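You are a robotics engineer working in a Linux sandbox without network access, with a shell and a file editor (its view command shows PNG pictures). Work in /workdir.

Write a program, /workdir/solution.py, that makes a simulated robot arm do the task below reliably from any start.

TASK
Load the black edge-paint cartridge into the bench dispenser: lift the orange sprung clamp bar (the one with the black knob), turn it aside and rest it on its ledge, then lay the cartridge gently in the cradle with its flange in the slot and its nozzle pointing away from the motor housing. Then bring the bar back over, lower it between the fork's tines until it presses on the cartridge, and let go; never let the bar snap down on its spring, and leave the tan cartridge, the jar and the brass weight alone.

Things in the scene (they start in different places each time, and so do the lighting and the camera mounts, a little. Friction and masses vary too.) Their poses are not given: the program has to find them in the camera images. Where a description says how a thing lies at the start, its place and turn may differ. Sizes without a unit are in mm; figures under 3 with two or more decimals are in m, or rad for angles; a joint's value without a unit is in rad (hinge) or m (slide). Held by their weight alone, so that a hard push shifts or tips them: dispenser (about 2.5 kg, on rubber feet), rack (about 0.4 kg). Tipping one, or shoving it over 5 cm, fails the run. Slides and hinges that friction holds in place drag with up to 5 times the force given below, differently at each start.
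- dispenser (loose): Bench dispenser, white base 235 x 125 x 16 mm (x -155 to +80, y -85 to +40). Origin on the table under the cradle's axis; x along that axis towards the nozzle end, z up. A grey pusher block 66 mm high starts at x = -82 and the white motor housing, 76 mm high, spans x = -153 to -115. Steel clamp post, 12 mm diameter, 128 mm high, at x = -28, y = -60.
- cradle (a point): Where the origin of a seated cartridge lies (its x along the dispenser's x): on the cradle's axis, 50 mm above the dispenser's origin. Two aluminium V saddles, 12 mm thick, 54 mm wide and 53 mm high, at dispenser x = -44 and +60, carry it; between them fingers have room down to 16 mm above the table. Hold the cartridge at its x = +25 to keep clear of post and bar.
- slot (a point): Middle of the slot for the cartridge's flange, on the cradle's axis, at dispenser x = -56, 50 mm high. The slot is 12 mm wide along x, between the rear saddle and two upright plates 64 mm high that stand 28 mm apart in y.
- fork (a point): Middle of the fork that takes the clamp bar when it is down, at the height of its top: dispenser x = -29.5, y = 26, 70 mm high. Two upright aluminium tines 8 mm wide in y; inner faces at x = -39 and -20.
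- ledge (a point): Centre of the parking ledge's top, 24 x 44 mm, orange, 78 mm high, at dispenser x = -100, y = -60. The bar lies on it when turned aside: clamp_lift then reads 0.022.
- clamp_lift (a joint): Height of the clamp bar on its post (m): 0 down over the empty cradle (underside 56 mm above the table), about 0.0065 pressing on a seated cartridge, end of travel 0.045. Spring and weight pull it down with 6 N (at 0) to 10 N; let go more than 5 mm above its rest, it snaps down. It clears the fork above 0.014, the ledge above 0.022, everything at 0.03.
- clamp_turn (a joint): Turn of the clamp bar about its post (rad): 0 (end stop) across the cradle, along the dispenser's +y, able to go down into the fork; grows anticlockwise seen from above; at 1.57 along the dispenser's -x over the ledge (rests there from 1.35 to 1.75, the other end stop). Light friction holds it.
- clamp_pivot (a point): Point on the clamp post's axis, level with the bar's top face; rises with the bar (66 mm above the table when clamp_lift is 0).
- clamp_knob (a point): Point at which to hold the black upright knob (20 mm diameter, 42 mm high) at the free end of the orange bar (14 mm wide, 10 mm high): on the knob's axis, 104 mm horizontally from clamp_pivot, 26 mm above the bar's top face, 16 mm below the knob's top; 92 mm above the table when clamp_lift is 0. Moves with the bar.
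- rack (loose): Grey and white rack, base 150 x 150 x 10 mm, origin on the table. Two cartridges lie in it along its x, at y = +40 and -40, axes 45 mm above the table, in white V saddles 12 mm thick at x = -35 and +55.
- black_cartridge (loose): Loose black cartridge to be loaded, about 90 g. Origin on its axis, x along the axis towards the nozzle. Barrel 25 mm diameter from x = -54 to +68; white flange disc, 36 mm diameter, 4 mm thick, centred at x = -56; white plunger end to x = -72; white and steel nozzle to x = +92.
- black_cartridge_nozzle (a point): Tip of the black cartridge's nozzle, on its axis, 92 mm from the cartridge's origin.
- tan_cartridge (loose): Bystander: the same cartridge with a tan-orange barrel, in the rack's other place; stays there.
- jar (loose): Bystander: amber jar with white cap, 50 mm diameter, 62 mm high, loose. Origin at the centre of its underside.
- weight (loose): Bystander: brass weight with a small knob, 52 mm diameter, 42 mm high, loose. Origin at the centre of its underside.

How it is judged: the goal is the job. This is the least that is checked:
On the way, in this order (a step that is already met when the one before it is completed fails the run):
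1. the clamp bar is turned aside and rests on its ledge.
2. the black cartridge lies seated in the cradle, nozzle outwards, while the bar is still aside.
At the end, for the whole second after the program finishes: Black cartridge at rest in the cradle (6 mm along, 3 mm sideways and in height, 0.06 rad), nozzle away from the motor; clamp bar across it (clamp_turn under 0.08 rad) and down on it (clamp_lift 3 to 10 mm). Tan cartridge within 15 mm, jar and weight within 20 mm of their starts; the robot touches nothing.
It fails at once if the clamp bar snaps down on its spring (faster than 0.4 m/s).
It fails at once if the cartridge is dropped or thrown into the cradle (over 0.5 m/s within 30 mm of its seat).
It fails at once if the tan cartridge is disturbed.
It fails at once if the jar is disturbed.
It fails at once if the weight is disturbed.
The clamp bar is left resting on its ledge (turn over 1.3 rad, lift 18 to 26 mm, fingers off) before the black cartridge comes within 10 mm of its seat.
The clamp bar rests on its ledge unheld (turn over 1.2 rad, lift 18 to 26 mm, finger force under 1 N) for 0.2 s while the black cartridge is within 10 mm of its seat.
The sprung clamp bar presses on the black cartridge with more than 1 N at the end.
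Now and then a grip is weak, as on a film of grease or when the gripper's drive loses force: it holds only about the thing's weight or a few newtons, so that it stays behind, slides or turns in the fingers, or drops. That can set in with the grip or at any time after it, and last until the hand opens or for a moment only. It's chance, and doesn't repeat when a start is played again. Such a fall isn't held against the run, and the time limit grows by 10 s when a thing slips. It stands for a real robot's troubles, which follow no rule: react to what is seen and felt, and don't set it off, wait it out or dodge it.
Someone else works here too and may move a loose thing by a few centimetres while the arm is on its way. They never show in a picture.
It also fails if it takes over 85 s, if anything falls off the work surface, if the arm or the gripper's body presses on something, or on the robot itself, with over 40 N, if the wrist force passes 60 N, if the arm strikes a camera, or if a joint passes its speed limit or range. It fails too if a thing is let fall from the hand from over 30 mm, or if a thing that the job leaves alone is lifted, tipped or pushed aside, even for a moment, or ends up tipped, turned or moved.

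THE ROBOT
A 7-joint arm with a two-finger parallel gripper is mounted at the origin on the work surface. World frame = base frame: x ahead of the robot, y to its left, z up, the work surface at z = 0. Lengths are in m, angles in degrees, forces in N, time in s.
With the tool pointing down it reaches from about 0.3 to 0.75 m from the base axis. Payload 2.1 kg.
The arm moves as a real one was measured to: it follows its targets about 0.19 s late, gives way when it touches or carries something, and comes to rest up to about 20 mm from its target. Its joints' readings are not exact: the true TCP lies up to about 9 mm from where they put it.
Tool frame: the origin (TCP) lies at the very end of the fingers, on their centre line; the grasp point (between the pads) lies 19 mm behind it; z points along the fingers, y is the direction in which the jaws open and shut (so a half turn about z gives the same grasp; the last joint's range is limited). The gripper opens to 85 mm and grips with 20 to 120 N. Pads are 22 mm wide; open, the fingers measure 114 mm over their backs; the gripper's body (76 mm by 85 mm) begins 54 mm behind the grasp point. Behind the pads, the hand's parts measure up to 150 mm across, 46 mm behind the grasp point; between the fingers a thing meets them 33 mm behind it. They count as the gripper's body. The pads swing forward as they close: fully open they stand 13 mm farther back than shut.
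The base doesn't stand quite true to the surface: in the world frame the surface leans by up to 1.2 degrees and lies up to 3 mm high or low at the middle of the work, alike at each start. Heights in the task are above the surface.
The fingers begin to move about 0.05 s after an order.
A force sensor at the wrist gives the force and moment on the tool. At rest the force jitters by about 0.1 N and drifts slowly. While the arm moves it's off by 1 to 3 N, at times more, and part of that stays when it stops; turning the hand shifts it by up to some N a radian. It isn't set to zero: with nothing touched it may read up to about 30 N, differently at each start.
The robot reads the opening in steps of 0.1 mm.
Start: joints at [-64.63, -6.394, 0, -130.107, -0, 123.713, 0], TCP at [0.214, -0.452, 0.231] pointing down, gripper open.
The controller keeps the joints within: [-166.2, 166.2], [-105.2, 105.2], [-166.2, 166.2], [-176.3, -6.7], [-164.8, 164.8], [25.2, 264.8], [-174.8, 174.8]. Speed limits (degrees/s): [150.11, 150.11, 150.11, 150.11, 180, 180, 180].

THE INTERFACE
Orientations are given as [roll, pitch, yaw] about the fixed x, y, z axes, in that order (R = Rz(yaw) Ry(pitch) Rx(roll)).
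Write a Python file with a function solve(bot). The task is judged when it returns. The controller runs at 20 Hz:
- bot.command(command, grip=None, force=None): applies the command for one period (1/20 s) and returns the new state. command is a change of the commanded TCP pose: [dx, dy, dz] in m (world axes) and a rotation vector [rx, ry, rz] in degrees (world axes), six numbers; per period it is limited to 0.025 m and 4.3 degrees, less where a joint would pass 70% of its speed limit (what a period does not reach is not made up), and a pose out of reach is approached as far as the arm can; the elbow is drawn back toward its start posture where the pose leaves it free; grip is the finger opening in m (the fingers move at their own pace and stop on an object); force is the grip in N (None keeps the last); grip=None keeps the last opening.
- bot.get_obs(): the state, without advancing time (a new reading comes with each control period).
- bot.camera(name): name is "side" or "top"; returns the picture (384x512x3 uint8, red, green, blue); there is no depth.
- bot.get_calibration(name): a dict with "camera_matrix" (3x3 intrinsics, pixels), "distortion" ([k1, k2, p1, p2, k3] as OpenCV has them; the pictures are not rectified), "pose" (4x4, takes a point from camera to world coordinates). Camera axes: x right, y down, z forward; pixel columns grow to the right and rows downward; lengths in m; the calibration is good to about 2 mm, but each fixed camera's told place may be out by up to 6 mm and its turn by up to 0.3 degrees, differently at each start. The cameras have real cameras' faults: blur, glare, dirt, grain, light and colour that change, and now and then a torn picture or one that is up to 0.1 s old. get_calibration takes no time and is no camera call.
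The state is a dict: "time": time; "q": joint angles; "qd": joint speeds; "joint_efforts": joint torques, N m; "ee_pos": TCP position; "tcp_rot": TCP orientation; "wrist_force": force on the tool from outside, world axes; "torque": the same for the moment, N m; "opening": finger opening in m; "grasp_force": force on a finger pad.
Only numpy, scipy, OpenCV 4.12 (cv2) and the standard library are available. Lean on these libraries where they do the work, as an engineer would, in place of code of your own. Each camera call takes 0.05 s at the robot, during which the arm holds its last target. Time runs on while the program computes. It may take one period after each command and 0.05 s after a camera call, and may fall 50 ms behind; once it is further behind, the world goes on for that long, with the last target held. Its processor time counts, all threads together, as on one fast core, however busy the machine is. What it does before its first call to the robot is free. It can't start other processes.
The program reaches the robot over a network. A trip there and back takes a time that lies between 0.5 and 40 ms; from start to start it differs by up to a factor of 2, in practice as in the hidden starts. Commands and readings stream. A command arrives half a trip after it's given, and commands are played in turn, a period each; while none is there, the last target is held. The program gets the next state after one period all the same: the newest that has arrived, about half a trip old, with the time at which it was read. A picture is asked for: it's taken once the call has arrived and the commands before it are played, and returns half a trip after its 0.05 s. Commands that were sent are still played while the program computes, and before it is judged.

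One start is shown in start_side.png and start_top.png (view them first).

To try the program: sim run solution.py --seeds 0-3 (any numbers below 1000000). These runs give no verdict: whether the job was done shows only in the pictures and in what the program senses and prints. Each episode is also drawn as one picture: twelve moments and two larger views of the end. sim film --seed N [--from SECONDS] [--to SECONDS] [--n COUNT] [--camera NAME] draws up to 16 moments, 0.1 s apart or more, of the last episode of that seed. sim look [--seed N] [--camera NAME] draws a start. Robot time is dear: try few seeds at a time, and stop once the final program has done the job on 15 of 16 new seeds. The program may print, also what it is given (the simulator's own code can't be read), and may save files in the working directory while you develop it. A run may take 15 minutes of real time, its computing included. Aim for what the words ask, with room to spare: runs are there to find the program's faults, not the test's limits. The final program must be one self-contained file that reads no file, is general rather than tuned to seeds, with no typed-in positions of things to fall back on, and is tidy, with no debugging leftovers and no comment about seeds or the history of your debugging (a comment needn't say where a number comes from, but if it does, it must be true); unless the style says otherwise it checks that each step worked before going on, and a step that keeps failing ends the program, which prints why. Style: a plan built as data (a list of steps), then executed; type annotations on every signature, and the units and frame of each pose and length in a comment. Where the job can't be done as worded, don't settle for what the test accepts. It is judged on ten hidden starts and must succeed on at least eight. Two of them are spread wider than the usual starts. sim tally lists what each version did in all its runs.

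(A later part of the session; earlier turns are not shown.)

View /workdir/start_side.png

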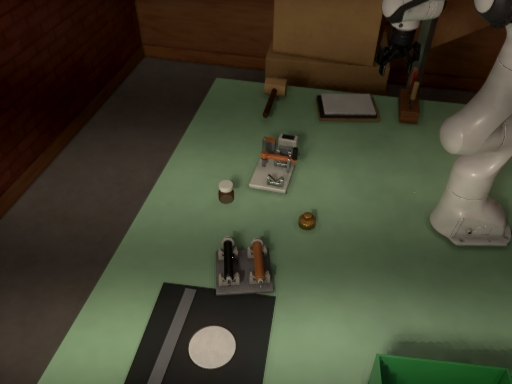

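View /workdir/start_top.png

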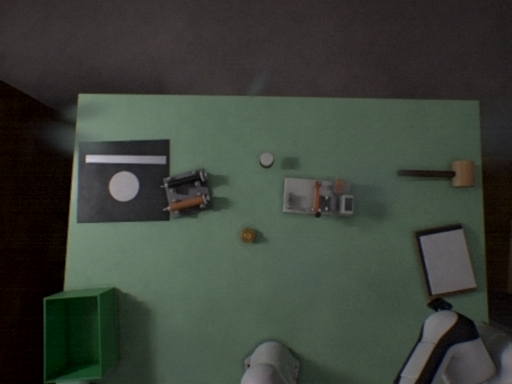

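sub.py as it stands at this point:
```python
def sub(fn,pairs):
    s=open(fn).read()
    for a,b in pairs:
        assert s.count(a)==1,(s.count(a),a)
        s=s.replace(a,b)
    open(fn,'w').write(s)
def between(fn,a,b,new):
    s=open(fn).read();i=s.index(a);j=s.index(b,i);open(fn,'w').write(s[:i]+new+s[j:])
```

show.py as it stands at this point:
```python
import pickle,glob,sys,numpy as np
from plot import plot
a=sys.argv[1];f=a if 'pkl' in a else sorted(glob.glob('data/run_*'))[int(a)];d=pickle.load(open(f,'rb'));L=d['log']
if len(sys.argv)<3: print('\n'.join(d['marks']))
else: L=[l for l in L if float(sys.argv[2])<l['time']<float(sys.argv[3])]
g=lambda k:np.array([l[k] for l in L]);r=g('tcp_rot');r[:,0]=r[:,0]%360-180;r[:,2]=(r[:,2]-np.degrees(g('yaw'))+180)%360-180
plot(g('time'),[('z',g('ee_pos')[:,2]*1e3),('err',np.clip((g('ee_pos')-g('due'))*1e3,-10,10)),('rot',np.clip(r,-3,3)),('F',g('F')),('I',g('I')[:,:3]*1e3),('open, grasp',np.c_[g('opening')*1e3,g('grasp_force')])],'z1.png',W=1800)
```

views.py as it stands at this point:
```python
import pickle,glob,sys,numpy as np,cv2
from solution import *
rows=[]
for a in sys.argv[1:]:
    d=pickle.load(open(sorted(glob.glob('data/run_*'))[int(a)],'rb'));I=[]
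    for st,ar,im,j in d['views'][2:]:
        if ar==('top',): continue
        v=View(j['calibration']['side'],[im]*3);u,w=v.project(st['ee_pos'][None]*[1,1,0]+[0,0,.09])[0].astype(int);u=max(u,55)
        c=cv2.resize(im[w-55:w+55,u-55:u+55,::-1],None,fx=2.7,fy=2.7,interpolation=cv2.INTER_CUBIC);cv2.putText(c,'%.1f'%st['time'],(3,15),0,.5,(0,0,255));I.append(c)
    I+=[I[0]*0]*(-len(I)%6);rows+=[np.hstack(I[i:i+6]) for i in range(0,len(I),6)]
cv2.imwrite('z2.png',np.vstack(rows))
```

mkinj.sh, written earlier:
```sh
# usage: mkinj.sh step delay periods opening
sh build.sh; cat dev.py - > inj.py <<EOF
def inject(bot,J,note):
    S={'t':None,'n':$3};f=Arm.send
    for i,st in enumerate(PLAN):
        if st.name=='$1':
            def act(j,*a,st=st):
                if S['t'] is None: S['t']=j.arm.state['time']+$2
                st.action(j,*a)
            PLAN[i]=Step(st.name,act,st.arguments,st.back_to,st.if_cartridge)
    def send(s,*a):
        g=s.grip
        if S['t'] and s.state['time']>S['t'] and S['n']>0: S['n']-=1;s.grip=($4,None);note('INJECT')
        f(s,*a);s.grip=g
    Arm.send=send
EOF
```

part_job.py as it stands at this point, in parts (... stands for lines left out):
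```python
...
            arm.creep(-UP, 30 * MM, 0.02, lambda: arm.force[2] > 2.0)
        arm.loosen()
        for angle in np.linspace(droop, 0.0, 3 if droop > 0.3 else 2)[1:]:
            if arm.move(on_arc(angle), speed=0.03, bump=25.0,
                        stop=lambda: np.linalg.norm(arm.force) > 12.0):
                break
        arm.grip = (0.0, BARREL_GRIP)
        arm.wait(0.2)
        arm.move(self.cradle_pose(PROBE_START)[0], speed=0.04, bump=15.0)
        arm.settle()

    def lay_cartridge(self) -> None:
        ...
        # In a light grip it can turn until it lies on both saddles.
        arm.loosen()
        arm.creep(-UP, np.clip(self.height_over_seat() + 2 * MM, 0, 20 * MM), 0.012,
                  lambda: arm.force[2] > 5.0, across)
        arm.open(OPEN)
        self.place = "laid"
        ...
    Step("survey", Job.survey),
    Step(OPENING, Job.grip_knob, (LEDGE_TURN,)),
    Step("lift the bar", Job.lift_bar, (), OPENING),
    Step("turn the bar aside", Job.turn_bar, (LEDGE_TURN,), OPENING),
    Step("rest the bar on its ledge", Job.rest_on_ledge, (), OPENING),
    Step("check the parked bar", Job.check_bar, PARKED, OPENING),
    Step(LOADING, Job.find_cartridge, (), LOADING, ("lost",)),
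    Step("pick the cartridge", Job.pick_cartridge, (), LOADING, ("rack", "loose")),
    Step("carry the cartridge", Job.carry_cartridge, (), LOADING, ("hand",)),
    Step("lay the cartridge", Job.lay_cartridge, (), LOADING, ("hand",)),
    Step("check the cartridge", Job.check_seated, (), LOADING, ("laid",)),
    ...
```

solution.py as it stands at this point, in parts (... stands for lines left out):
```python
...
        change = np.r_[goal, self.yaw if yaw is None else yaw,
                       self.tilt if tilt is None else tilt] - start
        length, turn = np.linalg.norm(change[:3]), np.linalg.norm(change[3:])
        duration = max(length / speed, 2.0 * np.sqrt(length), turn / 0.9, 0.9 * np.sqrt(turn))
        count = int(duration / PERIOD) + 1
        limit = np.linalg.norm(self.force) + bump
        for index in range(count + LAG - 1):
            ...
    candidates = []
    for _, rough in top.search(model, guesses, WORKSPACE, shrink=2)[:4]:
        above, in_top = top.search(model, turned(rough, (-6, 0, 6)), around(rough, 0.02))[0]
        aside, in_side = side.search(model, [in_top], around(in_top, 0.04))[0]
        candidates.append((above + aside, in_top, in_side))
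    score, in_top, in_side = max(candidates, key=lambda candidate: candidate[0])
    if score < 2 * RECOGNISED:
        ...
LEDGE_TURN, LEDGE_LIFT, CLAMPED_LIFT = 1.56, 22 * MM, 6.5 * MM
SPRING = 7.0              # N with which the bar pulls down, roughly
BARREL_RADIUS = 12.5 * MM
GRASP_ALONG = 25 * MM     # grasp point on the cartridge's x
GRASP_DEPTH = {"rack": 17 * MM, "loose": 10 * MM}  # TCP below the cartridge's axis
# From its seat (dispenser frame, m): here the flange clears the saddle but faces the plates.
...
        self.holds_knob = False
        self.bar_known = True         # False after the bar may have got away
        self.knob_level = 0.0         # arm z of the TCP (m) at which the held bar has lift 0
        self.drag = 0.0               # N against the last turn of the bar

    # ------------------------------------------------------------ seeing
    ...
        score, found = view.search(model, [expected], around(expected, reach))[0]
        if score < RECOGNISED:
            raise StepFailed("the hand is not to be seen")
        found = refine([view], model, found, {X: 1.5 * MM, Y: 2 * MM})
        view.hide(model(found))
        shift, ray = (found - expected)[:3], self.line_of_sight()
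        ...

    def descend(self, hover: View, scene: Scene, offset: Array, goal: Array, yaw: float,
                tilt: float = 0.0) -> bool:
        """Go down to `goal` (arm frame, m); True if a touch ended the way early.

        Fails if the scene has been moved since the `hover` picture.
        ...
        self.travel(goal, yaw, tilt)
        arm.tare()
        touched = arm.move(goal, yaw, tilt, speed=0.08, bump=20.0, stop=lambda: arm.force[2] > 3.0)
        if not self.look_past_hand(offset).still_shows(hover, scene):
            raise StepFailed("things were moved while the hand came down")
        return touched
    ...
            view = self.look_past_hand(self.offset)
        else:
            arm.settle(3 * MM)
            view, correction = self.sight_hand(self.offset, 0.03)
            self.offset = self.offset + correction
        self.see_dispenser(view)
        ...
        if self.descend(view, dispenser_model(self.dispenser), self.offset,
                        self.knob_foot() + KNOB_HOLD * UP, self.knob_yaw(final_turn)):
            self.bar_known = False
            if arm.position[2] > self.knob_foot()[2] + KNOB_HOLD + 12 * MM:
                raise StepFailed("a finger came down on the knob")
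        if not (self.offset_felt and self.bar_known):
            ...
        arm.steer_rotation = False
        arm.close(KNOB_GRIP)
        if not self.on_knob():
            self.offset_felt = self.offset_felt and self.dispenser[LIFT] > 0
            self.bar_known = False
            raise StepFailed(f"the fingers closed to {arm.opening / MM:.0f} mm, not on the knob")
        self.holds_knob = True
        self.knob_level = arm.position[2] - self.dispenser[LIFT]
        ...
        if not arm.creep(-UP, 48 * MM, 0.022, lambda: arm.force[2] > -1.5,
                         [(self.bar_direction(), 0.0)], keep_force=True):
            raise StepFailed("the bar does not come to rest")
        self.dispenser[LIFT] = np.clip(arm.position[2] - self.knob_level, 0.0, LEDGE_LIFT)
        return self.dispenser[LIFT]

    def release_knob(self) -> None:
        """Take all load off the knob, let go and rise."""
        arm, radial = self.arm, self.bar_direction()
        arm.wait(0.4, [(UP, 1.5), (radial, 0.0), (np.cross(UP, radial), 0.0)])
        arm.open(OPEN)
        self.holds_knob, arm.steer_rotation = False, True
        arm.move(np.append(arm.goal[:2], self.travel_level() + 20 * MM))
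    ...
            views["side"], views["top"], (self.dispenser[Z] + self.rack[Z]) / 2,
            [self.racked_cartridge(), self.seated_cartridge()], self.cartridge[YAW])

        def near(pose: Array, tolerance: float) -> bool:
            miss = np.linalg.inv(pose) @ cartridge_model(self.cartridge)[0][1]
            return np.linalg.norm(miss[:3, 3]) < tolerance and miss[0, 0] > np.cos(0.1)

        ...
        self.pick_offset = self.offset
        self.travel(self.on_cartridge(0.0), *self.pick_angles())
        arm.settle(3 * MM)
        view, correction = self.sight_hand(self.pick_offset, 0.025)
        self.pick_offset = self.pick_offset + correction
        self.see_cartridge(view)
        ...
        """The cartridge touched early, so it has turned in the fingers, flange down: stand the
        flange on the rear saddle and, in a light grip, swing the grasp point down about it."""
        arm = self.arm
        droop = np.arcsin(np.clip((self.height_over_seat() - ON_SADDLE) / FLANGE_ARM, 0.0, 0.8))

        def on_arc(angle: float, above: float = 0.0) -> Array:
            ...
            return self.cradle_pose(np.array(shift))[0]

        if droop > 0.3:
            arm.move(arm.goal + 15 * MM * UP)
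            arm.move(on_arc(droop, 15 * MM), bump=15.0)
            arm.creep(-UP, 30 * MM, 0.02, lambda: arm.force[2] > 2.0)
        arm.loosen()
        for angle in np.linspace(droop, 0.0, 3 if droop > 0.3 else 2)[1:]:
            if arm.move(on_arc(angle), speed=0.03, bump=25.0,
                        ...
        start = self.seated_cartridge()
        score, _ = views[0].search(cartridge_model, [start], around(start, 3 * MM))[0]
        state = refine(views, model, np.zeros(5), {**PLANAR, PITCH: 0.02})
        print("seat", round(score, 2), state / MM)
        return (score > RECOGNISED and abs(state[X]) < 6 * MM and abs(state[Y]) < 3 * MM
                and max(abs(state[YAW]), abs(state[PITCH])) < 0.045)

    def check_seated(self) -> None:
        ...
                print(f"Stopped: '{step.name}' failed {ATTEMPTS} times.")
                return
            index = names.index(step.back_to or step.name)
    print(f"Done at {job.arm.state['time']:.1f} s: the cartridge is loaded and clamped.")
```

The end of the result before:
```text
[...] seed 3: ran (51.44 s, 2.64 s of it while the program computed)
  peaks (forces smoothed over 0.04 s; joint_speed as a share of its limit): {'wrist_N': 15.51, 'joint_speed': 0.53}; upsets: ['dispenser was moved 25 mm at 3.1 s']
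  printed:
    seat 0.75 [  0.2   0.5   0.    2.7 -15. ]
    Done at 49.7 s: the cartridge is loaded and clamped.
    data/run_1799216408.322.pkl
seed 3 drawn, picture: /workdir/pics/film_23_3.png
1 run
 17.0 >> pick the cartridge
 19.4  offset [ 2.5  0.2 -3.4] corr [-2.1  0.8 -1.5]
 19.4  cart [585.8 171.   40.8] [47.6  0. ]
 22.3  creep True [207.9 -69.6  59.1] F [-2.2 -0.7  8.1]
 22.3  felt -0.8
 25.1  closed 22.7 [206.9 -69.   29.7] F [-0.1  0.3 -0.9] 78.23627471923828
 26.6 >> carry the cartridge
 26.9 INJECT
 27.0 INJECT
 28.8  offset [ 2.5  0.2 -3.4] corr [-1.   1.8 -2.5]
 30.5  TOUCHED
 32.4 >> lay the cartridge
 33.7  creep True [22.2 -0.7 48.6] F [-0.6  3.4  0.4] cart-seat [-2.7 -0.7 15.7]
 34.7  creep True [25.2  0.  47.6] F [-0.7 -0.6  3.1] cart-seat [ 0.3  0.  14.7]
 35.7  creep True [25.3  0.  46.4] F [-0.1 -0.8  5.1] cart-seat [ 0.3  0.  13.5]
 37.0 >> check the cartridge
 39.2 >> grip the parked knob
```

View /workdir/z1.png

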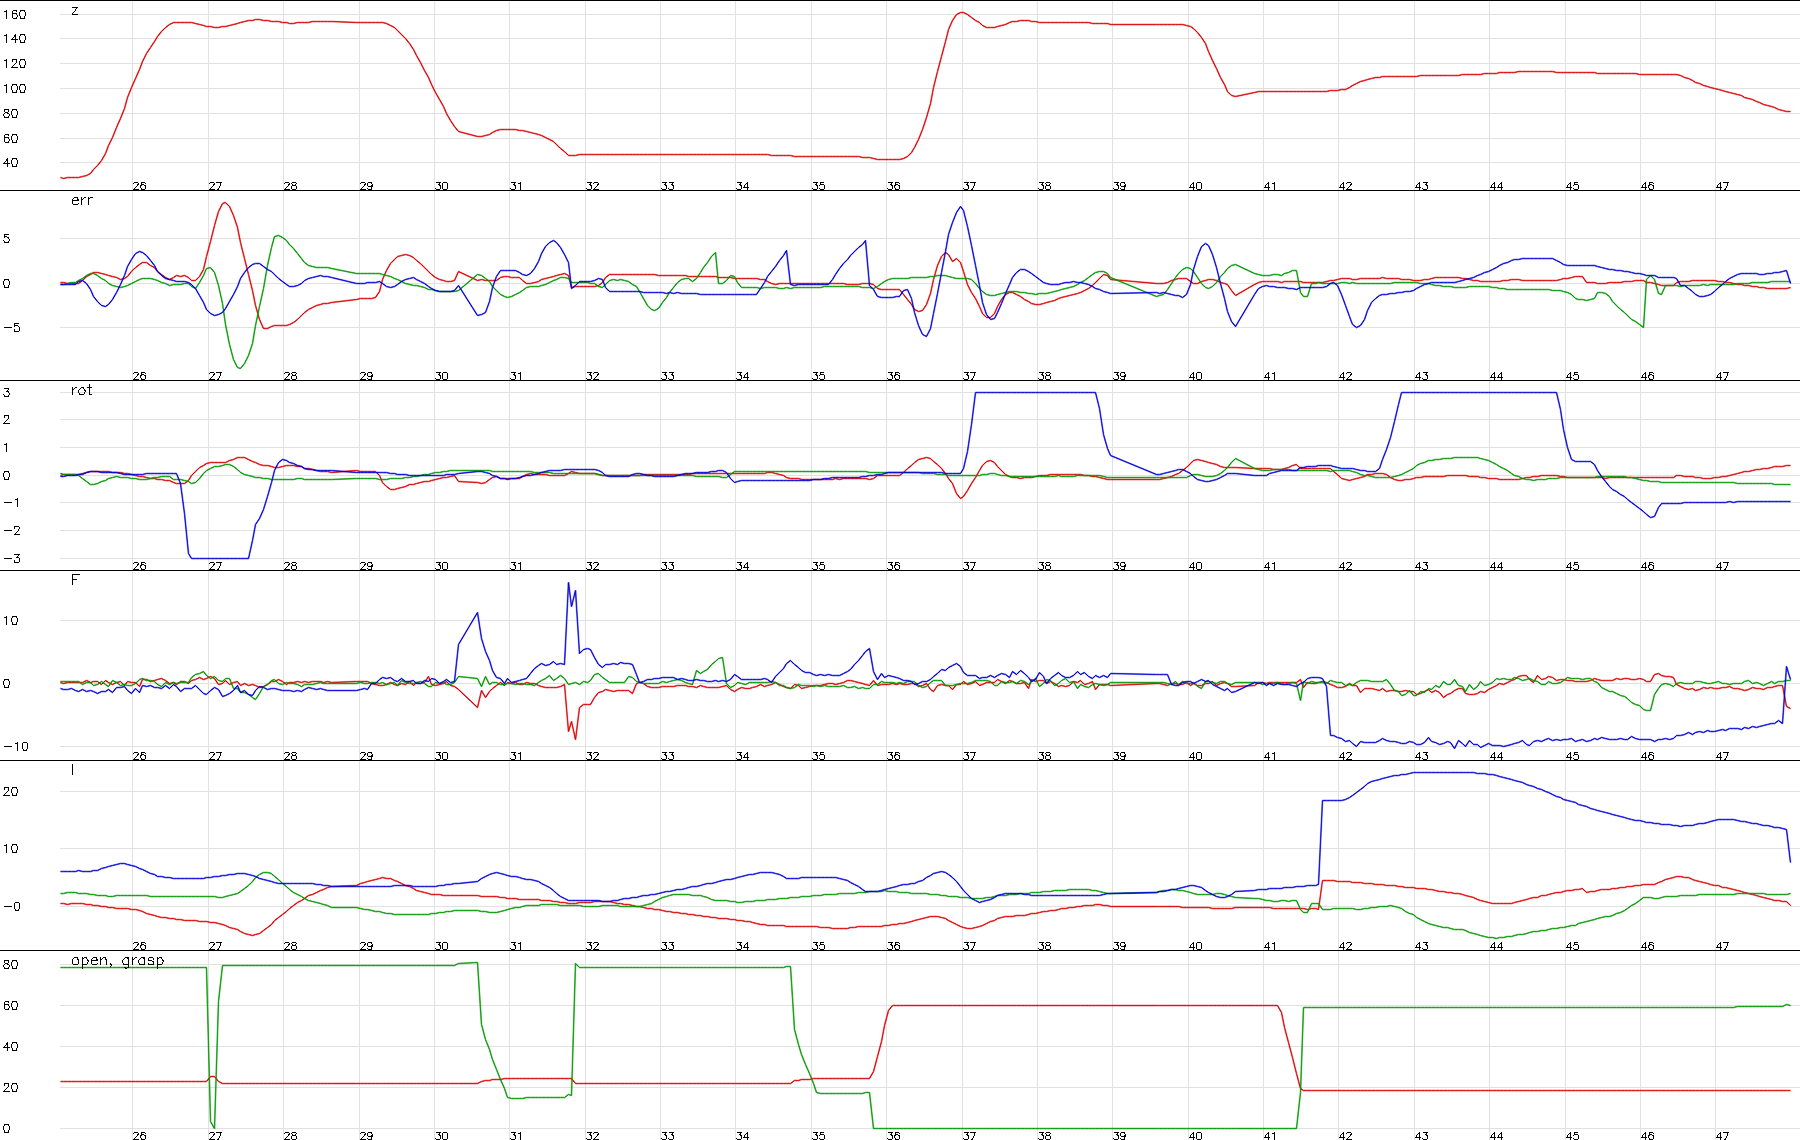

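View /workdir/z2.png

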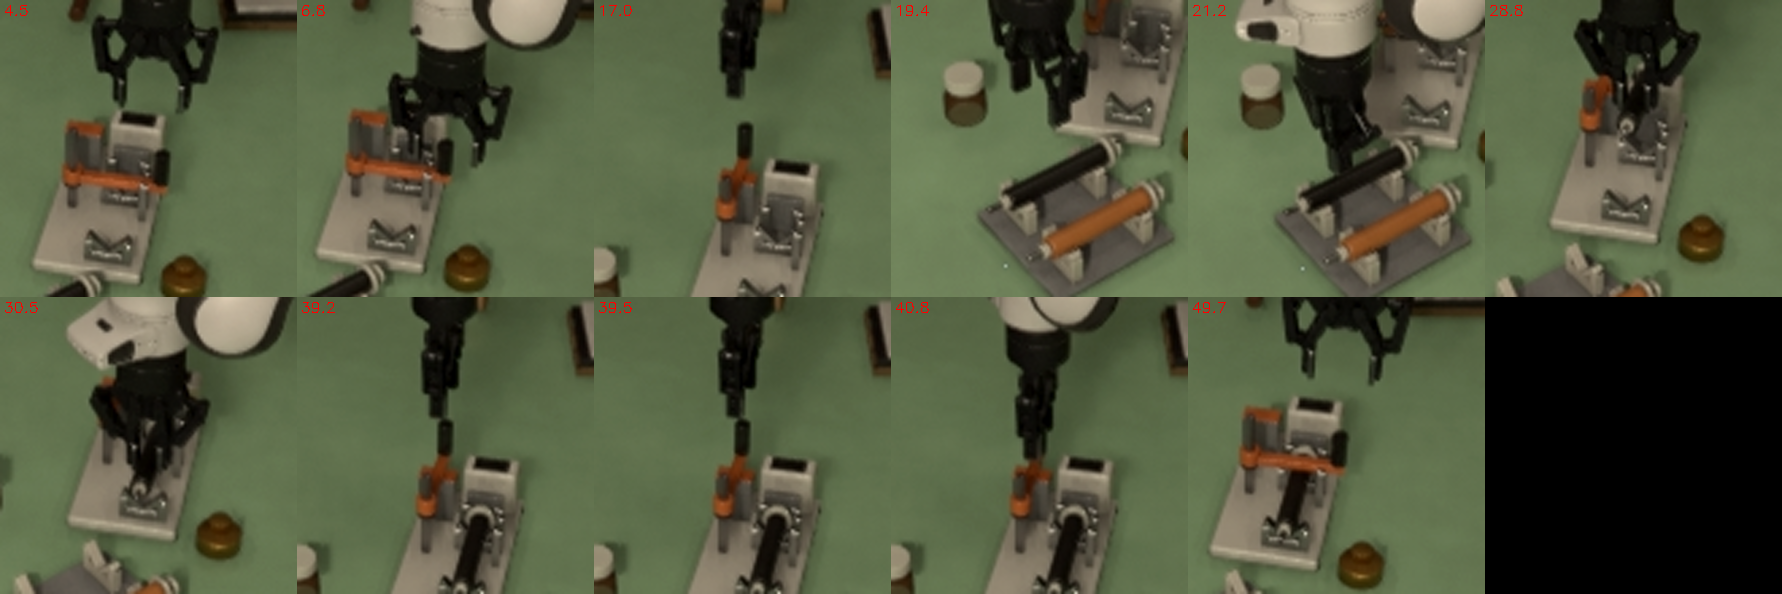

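```bash
cd /workdir; python3 - <<'E'
from sub import *
sub('part_job.py',[
("        arm.move(self.cradle_pose(PROBE_START)[0], speed=0.04, bump=15.0)\n","        start = self.cradle_pose(PROBE_START)[0]\n        start[2] = arm.position[2] + PROBE_START[2] - ON_SADDLE\n        arm.move(start, speed=0.04, bump=15.0)\n"),
("lambda: arm.force[2] > 5.0, across","lambda: arm.force[2] > 8.0, across"),
("speed=0.03, bump=25.0,\n                        stop=lambda: np.linalg.norm(arm.force) > 12.0","speed=0.02, bump=25.0,\n                        stop=lambda: np.linalg.norm(arm.force) > 9.0"),
])
E
sh mkinj.sh "carry the cartridge" 0.6 6 0.035; sim run inj.py --seeds 7; python3 show.py -1 | sed -n '/carry the/,/grip the parked/p'
sh mkinj.sh "turn the bar aside" 1.2 4 0.022; sim run inj.py --seeds 4; python3 show.py -1 | sed -n '/turn the bar as/,/pick the/p'
sh mkinj.sh "pick the cartridge" 8.2 14 0.027; sim run inj.py --seeds 8; python3 show.py -1 | sed -n '/pick the/,/grip the parked/p'; python3 views.py -3 -2
```

View /workdir/z2.png

```text
seed 7: ran (65.77 s, 3.21 s of it while the program computed)
  peaks (forces smoothed over 0.04 s; joint_speed as a share of its limit): {'wrist_N': 10.39, 'joint_speed': 0.64}
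  printed:
    28.7 s: 'carry the cartridge' failed: the cartridge slipped from the fingers
    seat 0.77 [ -2.4  -1.2   0.    9.8 -28.7]
    Done at 64.1 s: the cartridge is loaded and clamped.
    data/run_1799216510.928.pkl
seed 7 drawn, picture: /workdir/pics/film_24_7.png
1 run
 26.8 >> carry the cartridge
 27.5 INJECT
 27.5 INJECT
 27.6 INJECT
 27.6 INJECT
 27.7 INJECT
 27.7 INJECT
 28.7 !! the cartridge slipped from the fingers
 28.7 >> find the cartridge
 30.2 >> pick the cartridge
 34.8  offset [ 4.6  2.6 -6.4] corr [-0.2 -0.2  0.2]
 34.8  cart [611.3 -11.5  -1.8] [25.1  2.2]
 37.6  creep True [ 146.6 -123.6   28.7] F [-1.  -0.7  5.9]
 37.6  felt 9.9
 40.2  closed 22.4 [ 156.1 -117.     7. ] F [-0.   0.3 -0.7] 77.81723499298096
 41.9 >> carry the cartridge
 43.8  offset [ 4.6  2.6 -6.4] corr [-0.4  0.2 -0.4]
 45.7 >> lay the cartridge
 47.0  creep True [23.1 -1.3 57.3] F [1.1 3.  0.1] cart-seat [-2.5 -1.3 16.7]
 48.8  creep True [26.6 -1.5 41.4] F [-0.8 -0.3  5.9] cart-seat [ 1.1 -1.5  0.8]
 50.0  creep True [26.6 -0.8 39.2] F [-1.3 -1.1 10.4] cart-seat [ 1.  -0.8 -1.3]
 51.3 >> check the cartridge
 53.5 >> grip the parked knob
seed 4: ran (61.48 s, 2.75 s of it while the program computed)
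  peaks (forces smoothed over 0.04 s; joint_speed as a share of its limit): {'wrist_N': 11.11, 'joint_speed': 0.61}
  printed:
    13.0 s: 'turn the bar aside' failed: the knob slipped
    seat 0.73 [ -1.8  -2.    0.   -5.2 -10.5]
    Done at 59.8 s: the cartridge is loaded and clamped.
    data/run_1799216580.489.pkl
seed 4 drawn, picture: /workdir/pics/film_25_4.png
1 run
 11.7 >> turn the bar aside
 12.9 INJECT
 13.0 INJECT
 13.0 !! the knob slipped
 13.0 INJECT
 13.1  creep True [-94.1  19.9 117.1] F [-0.6  0.  -1. ]
 13.1  lowered 22.0
 13.1 INJECT
 14.7 >> grip the knob
 15.5  bar [ 557.8 -176.3  -10.1] 67.1 turn 0.656 lift 5.5
 18.5  creep True [-91.   21.7  67.9] F [-1.2  0.3  3.4]
 18.5  felt 2.2
 20.5  closed 18.2 [-91.5  22.2  86.4] F [-0.9  0.9  2.7] 58.572678565979004
 20.5  offset [ 0.3  7.8 -7.6] drag 0.0
 20.5 >> lift the bar
 21.7 >> turn the bar aside
 23.6  offset [ 0.5  8.4 -7.6] drag 0.0
 23.6 >> rest the bar on its ledge
 24.6  creep True [-132.1  -58.9  101. ] F [-1.9  1.  -1.5]
 24.6  lowered 22.0
 26.1 >> check the parked bar
 26.4  bar [ 557.8 -176.3  -10.1] 67.1 turn 1.553 lift 22.0
 26.4 >> pick the cartridge
seed 8: ran (63.13 s, 3.38 s of it while the program computed)
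  peaks (forces smoothed over 0.04 s; joint_speed as a share of its limit): {'wrist_N': 10.53, 'joint_speed': 0.51}; upsets: ['dispenser was moved 16 mm at 3.4 s']
  printed:
    26.5 s: 'pick the cartridge' failed: the cartridge slipped from the fingers
    seat 0.8 [  0.5   0.7   0.    3.5 -18.6]
    Done at 61.5 s: the cartridge is loaded and clamped.
    data/run_1799216654.455.pkl
seed 8 drawn, picture: /workdir/pics/film_26_8.png
1 run
 16.8 >> pick the cartridge
 19.2  offset [-2.2 -0.3  2.6] corr [-3.   0.9 -1.7]
 19.2  cart [532.9 121.9  53. ] [68.1  0. ]
 22.5  creep True [249.5   3.9  58. ] F [-1.9 -0.8  7.5]
 22.5  felt -8.2
 25.0  closed 22.7 [241.3   5.1  28.4] F [ 0.8  0.2 -0.3] 78.281911611557
 25.1 INJECT
 25.1 INJECT
 25.2 INJECT
 25.2 INJECT
 25.3 INJECT
 25.3 INJECT
 25.4 INJECT
 25.4 INJECT
 25.5 INJECT
 25.5 INJECT
 25.6 INJECT
 25.6 INJECT
 25.7 INJECT
 25.7 INJECT
 26.5 !! the cartridge slipped from the fingers
 26.5 >> find the cartridge
 28.2 >> pick the cartridge
 31.1  offset [-2.2 -0.3  2.6] corr [-2.6  0.5 -1.1]
 31.1  cart [534.2 122.8  53. ] [67.6  0. ]
 34.9  creep True [250.7   3.2  58.1] F [-2.4 -0.7  7.7]
 34.9  felt -7.5
 37.4  closed 22.9 [243.4   3.9  28.5] F [-0.  -0.1 -1.1] 78.22058916091919
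 38.9 >> carry the cartridge
 40.9  offset [-2.2 -0.3  2.6] corr [-0.6  2.8 -4.1]
 42.9 >> lay the cartridge
 44.4  creep True [20.8 -0.2 49.9] F [-0.7  3.1  0.1] cart-seat [-4.6 -0.2 17.1]
 46.1  creep True [24.2 -1.3 33.1] F [-2.1  0.2  3.3] cart-seat [-1.2 -1.3  0.4]
 47.2  creep True [24.2 -1.  32.3] F [-3.2  0.4  8.7] cart-seat [-1.2 -1.  -0.4]
 48.6 >> check the cartridge
 50.8 >> grip the parked knob
```

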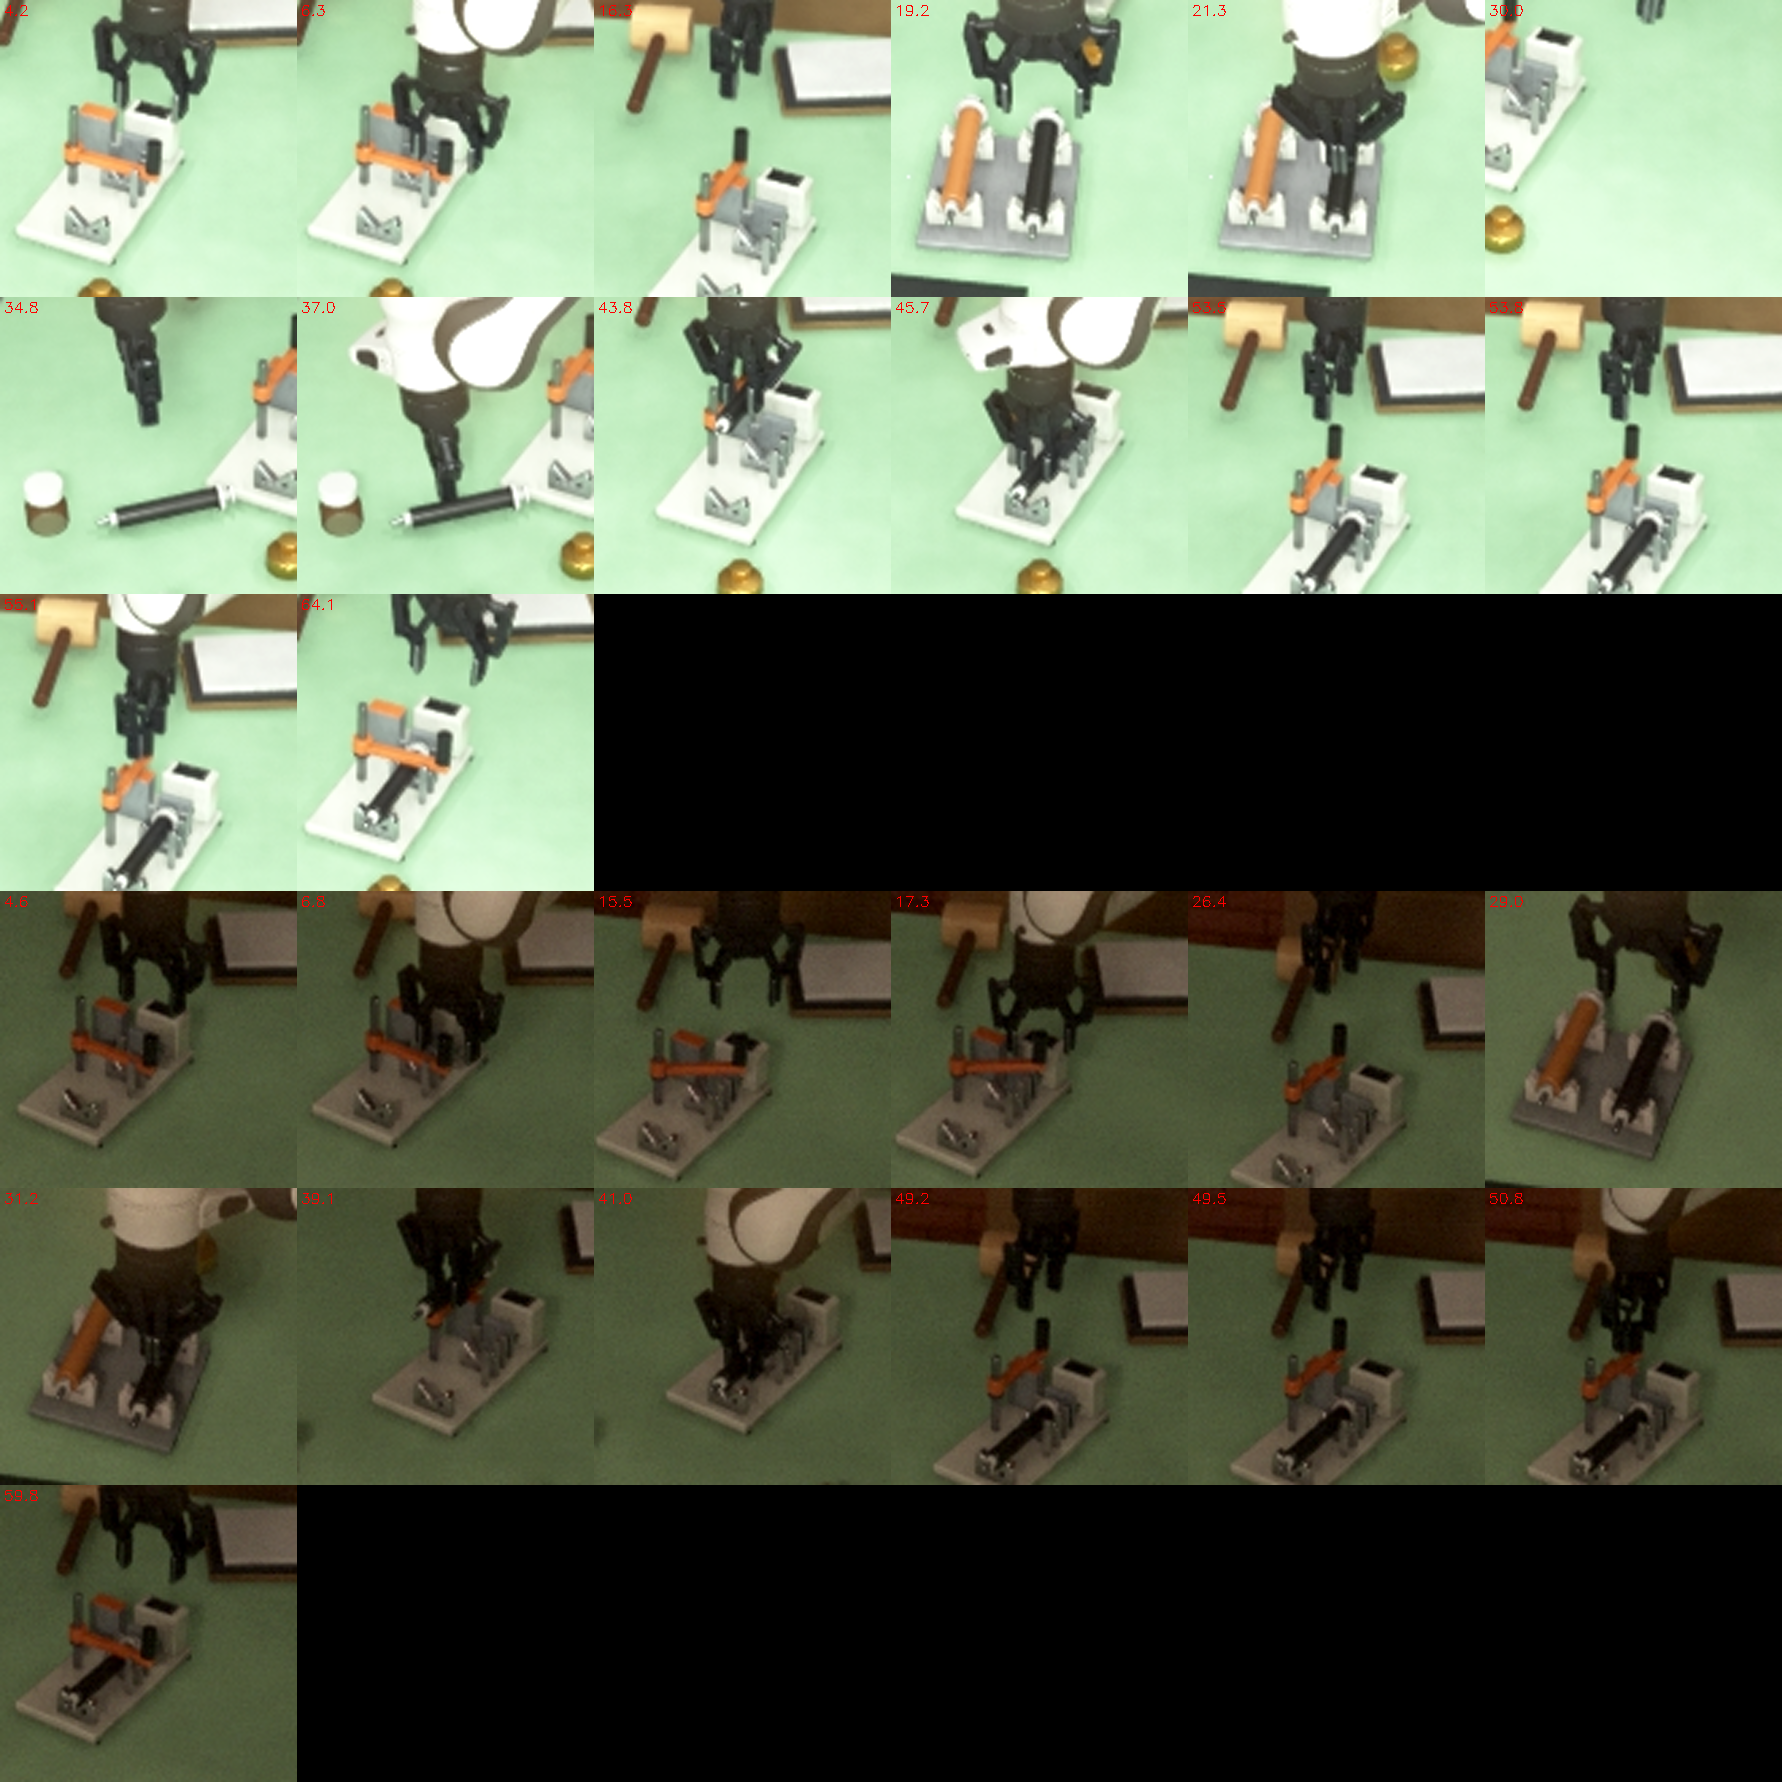

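```bash
cd /workdir; python3 - <<'E'
from sub import *
sub('part_job.py',[
("[in_top], around(in_top, 0.04))[0]\n        candidates","[in_top], around(in_top, 0.05))[0]\n        candidates"),
("self.sight_hand(self.offset, 0.03)","self.sight_hand(self.offset, 0.04)"),
("self.sight_hand(self.pick_offset, 0.025)","self.sight_hand(self.pick_offset, 0.016)"),
("        found = refine([view], model, found, {X","        view.hide(self.around_hand(found[:3]))\n        found = refine([view], model, found, {X"),
("True if a touch ended the way early.","True if a touch ended the way early,\n        after which the hand has backed off by BACK_OFF."),
("        if not self.look_past_hand(offset).still_shows","        if touched:\n            arm.move(arm.goal + BACK_OFF * UP, bump=20.0)\n        if not self.look_past_hand(offset).still_shows"),
("KNOB_HOLD + 12 * MM:","KNOB_HOLD + 17 * MM:"),
("OPEN = 60","BACK_OFF = 5 * MM         # after an unexpected touch\nOPEN = 60"),
("(self.height_over_seat() - ON_SADDLE) / FLANGE_ARM, 0.0, 0.8))","excess / FLANGE_ARM, 0.0, 0.8))"),
("        droop = np.arcsin(","        excess = self.height_over_seat() - BACK_OFF - ON_SADDLE\n        droop = np.arcsin("),
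("arm.move(arm.goal + 15 * MM * UP)","arm.move(arm.goal + 10 * MM * UP)"),
("            arm.creep(-UP, 30 * MM, 0.02, lambda: arm.force[2] > 2.0)\n","        arm.creep(-UP, 30 * MM, 0.02, lambda: arm.force[2] > 2.0)\n"),
("            self.offset_felt = self.offset_felt and self.dispenser[LIFT] > 0\n            self.bar_known = False\n","            self.offset_felt = self.bar_known = False\n"),
("""        arm.wait(0.4, [(UP, 1.5), (radial, 0.0), (np.cross(UP, radial), 0.0)])
""","""        for _ in range(5):
            arm.wait(0.4, [(UP, 1.5), (radial, 0.0), (np.cross(UP, radial), 0.0)])
            if arm.force[2] > -1.0:
                break
"""),
("""        print("seat", round(score, 2), state / MM)
""",""),
("and max(abs(state[YAW]), abs(state[PITCH])) < 0.045)","and abs(state[YAW]) < 0.045 and -0.065 < state[PITCH] < 0.035)"),
("""
        def near(pose""","""        lowest = self.dispenser[Z] + LYING_HEIGHT
        if self.cartridge[Z] < lowest + 4 * MM:  # on the table, which fixes its height and pitch
            pixel = views["side"].project(self.cartridge[None, :3])[0]
            self.cartridge[:3] = views["side"].on_plane(pixel, lowest)
            self.cartridge[PITCH] = LYING_PITCH

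        def near(pose"""),
("GRASP_ALONG = ","LYING_HEIGHT, LYING_PITCH = 15.5 * MM, 0.044  # of a cartridge that lies on the table\nGRASP_ALONG = "),
("""    print(f"Done at {job.arm.state['time']:.1f} s: the cartridge is loaded and clamped.")""",
"""    print(f"Done at {job.arm.state['time']:.1f} s: the cartridge is seated and the bar is on it "
          f"(seen at {job.dispenser[TURN]:.2f} rad, felt at {job.felt_lift / MM:.1f} mm).")"""),
("        self.dispenser[LIFT] = np.clip(arm.position[2] - self.knob_level, 0.0, LEDGE_LIFT)\n        return self.dispenser[LIFT]\n","        self.felt_lift = arm.position[2] - self.knob_level\n        self.dispenser[LIFT] = np.clip(self.felt_lift, 0.0, LEDGE_LIFT)\n        return self.felt_lift\n"),
("        self.drag = 0.0 ","        self.felt_lift = 0.0          # m at which the bar last came to rest\n        self.drag = 0.0 "),
])
sub('part_arm.py',[
("        duration = max(length / speed, 2.0 * np.sqrt(length), turn / 0.9, 0.9 * np.sqrt(turn))\n",
"""        last_joint = abs(change[3] - np.arctan2(goal[1], goal[0]) + np.arctan2(start[1], start[0]))
        duration = max(length / speed, 2.0 * np.sqrt(length), turn / 0.9, 0.9 * np.sqrt(turn),
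                       last_joint / 1.2)
""")])
E
cat > build.sh <<'E'
cat part_head.py part_vision.py part_arm.py part_job.py > solution.py; cat solution.py part_dev.py | sed 's/^        return (score > RECOGNISED and/        print("seat", round(score, 2), state \/ MM)\n&/' > dev.py
E
sh mkinj.sh "carry the cartridge" 0.2 14 0.02495; sim run inj.py --seeds 10; python3 show.py -1 | grep -v INJ| sed -n '/carry the/,/grip the parked/p'
sh mkinj.sh "carry the cartridge" 3.6 6 0.035; sim run inj.py --seeds 11; python3 show.py -1 |  sed -n '/carry the/,/grip the parked/p';  python3 views.py -2 -1
```

View /workdir/z2.png

```text
seed 10: ran (36.19 s, 2.03 s of it while the program computed)
  peaks (forces smoothed over 0.04 s; joint_speed as a share of its limit): {'wrist_N': 16.71, 'joint_speed': 0.59}
  printed:
    29.9 s: 'carry the cartridge' failed: the hand met 25 N on its way
    32.0 s: 'carry the cartridge' failed: the hand met 24 N on its way
    34.1 s: 'carry the cartridge' failed: the hand met 22 N on its way
    Stopped: 'carry the cartridge' failed 3 times.
    data/run_1799216794.657.pkl
seed 10 drawn, picture: /workdir/pics/film_27_10.png
1 run
 27.2 >> carry the cartridge
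 28.9  offset [ 5.8  8.9 -9.1] corr [-1.9 -1.8  2.6]
 29.9 !! the hand met 25 N on its way
 30.4 >> carry the cartridge
 31.0  offset [ 3.8  8.7 -9.1] corr [ 1.4 -0.9  1.6]
 32.0 !! the hand met 24 N on its way
 32.6 >> carry the cartridge
 33.2  offset [ 5.1  8.8 -9.1] corr [-0.  -0.7  1. ]
 34.1 !! the hand met 22 N on its way
seed 11: ran (68.45 s, 3.3 s of it while the program computed)
  peaks (forces smoothed over 0.04 s; joint_speed as a share of its limit): {'wrist_N': 26.18, 'joint_speed': 0.59}
  printed:
    33.7 s: 'carry the cartridge' failed: the cartridge slipped from the fingers
    seat 0.68 [ -1.9  -1.6   0.    1.9 -23.5]
    Done at 66.7 s: the cartridge is seated and the bar is on it (seen at 0.02 rad, felt at 6.3 mm).
    data/run_1799216878.710.pkl
seed 11 drawn, picture: /workdir/pics/film_28_11.png
1 run
 27.2 >> carry the cartridge
 29.8  offset [10.7 10.6 -0.6] corr [-1.8  0.1 -0.7]
 30.8 INJECT
 30.9 INJECT
 30.9 INJECT
 31.0 INJECT
 31.0 INJECT
 31.1 INJECT
 31.9  TOUCHED
 31.9  creep True [30.   0.3 65.5] F [-0.5  0.3  4.3] cart-seat [ 5.3  0.3 32.9]
 33.7 !! the cartridge slipped from the fingers
 34.5 >> find the cartridge
 36.3 >> pick the cartridge
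 39.2  offset [ 8.9 10.3 -0.6] corr [ 0.2 -0.   0.1]
 39.2  cart [ 617.4 -166.3   51. ] [424.7   2.7]
 42.0  creep True [36.6 -1.3 64.8] F [-2.1  0.7  5.8]
 42.0  felt 0.4
 44.4  closed 22.4 [35.8  0.  43. ] F [ 0.3  0.1 -0.3] 78.35131287574768
 45.8 >> carry the cartridge
 46.6  offset [ 8.9 10.3 -0.6] corr [-0.6  0.7 -1.1]
 48.5 >> lay the cartridge
 49.9  creep True [21.9 -1.  57.8] F [0.6 3.7 0.6] cart-seat [-3.4 -1.  17.3]
 51.6  creep True [24.7 -0.  40.6] F [-1.5  0.2  3.2] cart-seat [-0.7 -0.   0.1]
 52.7  creep True [25.2  0.1 39.8] F [-3.1  0.5  8.5] cart-seat [-0.1  0.1 -0.7]
 54.0 >> check the cartridge
 56.2 >> grip the parked knob
```

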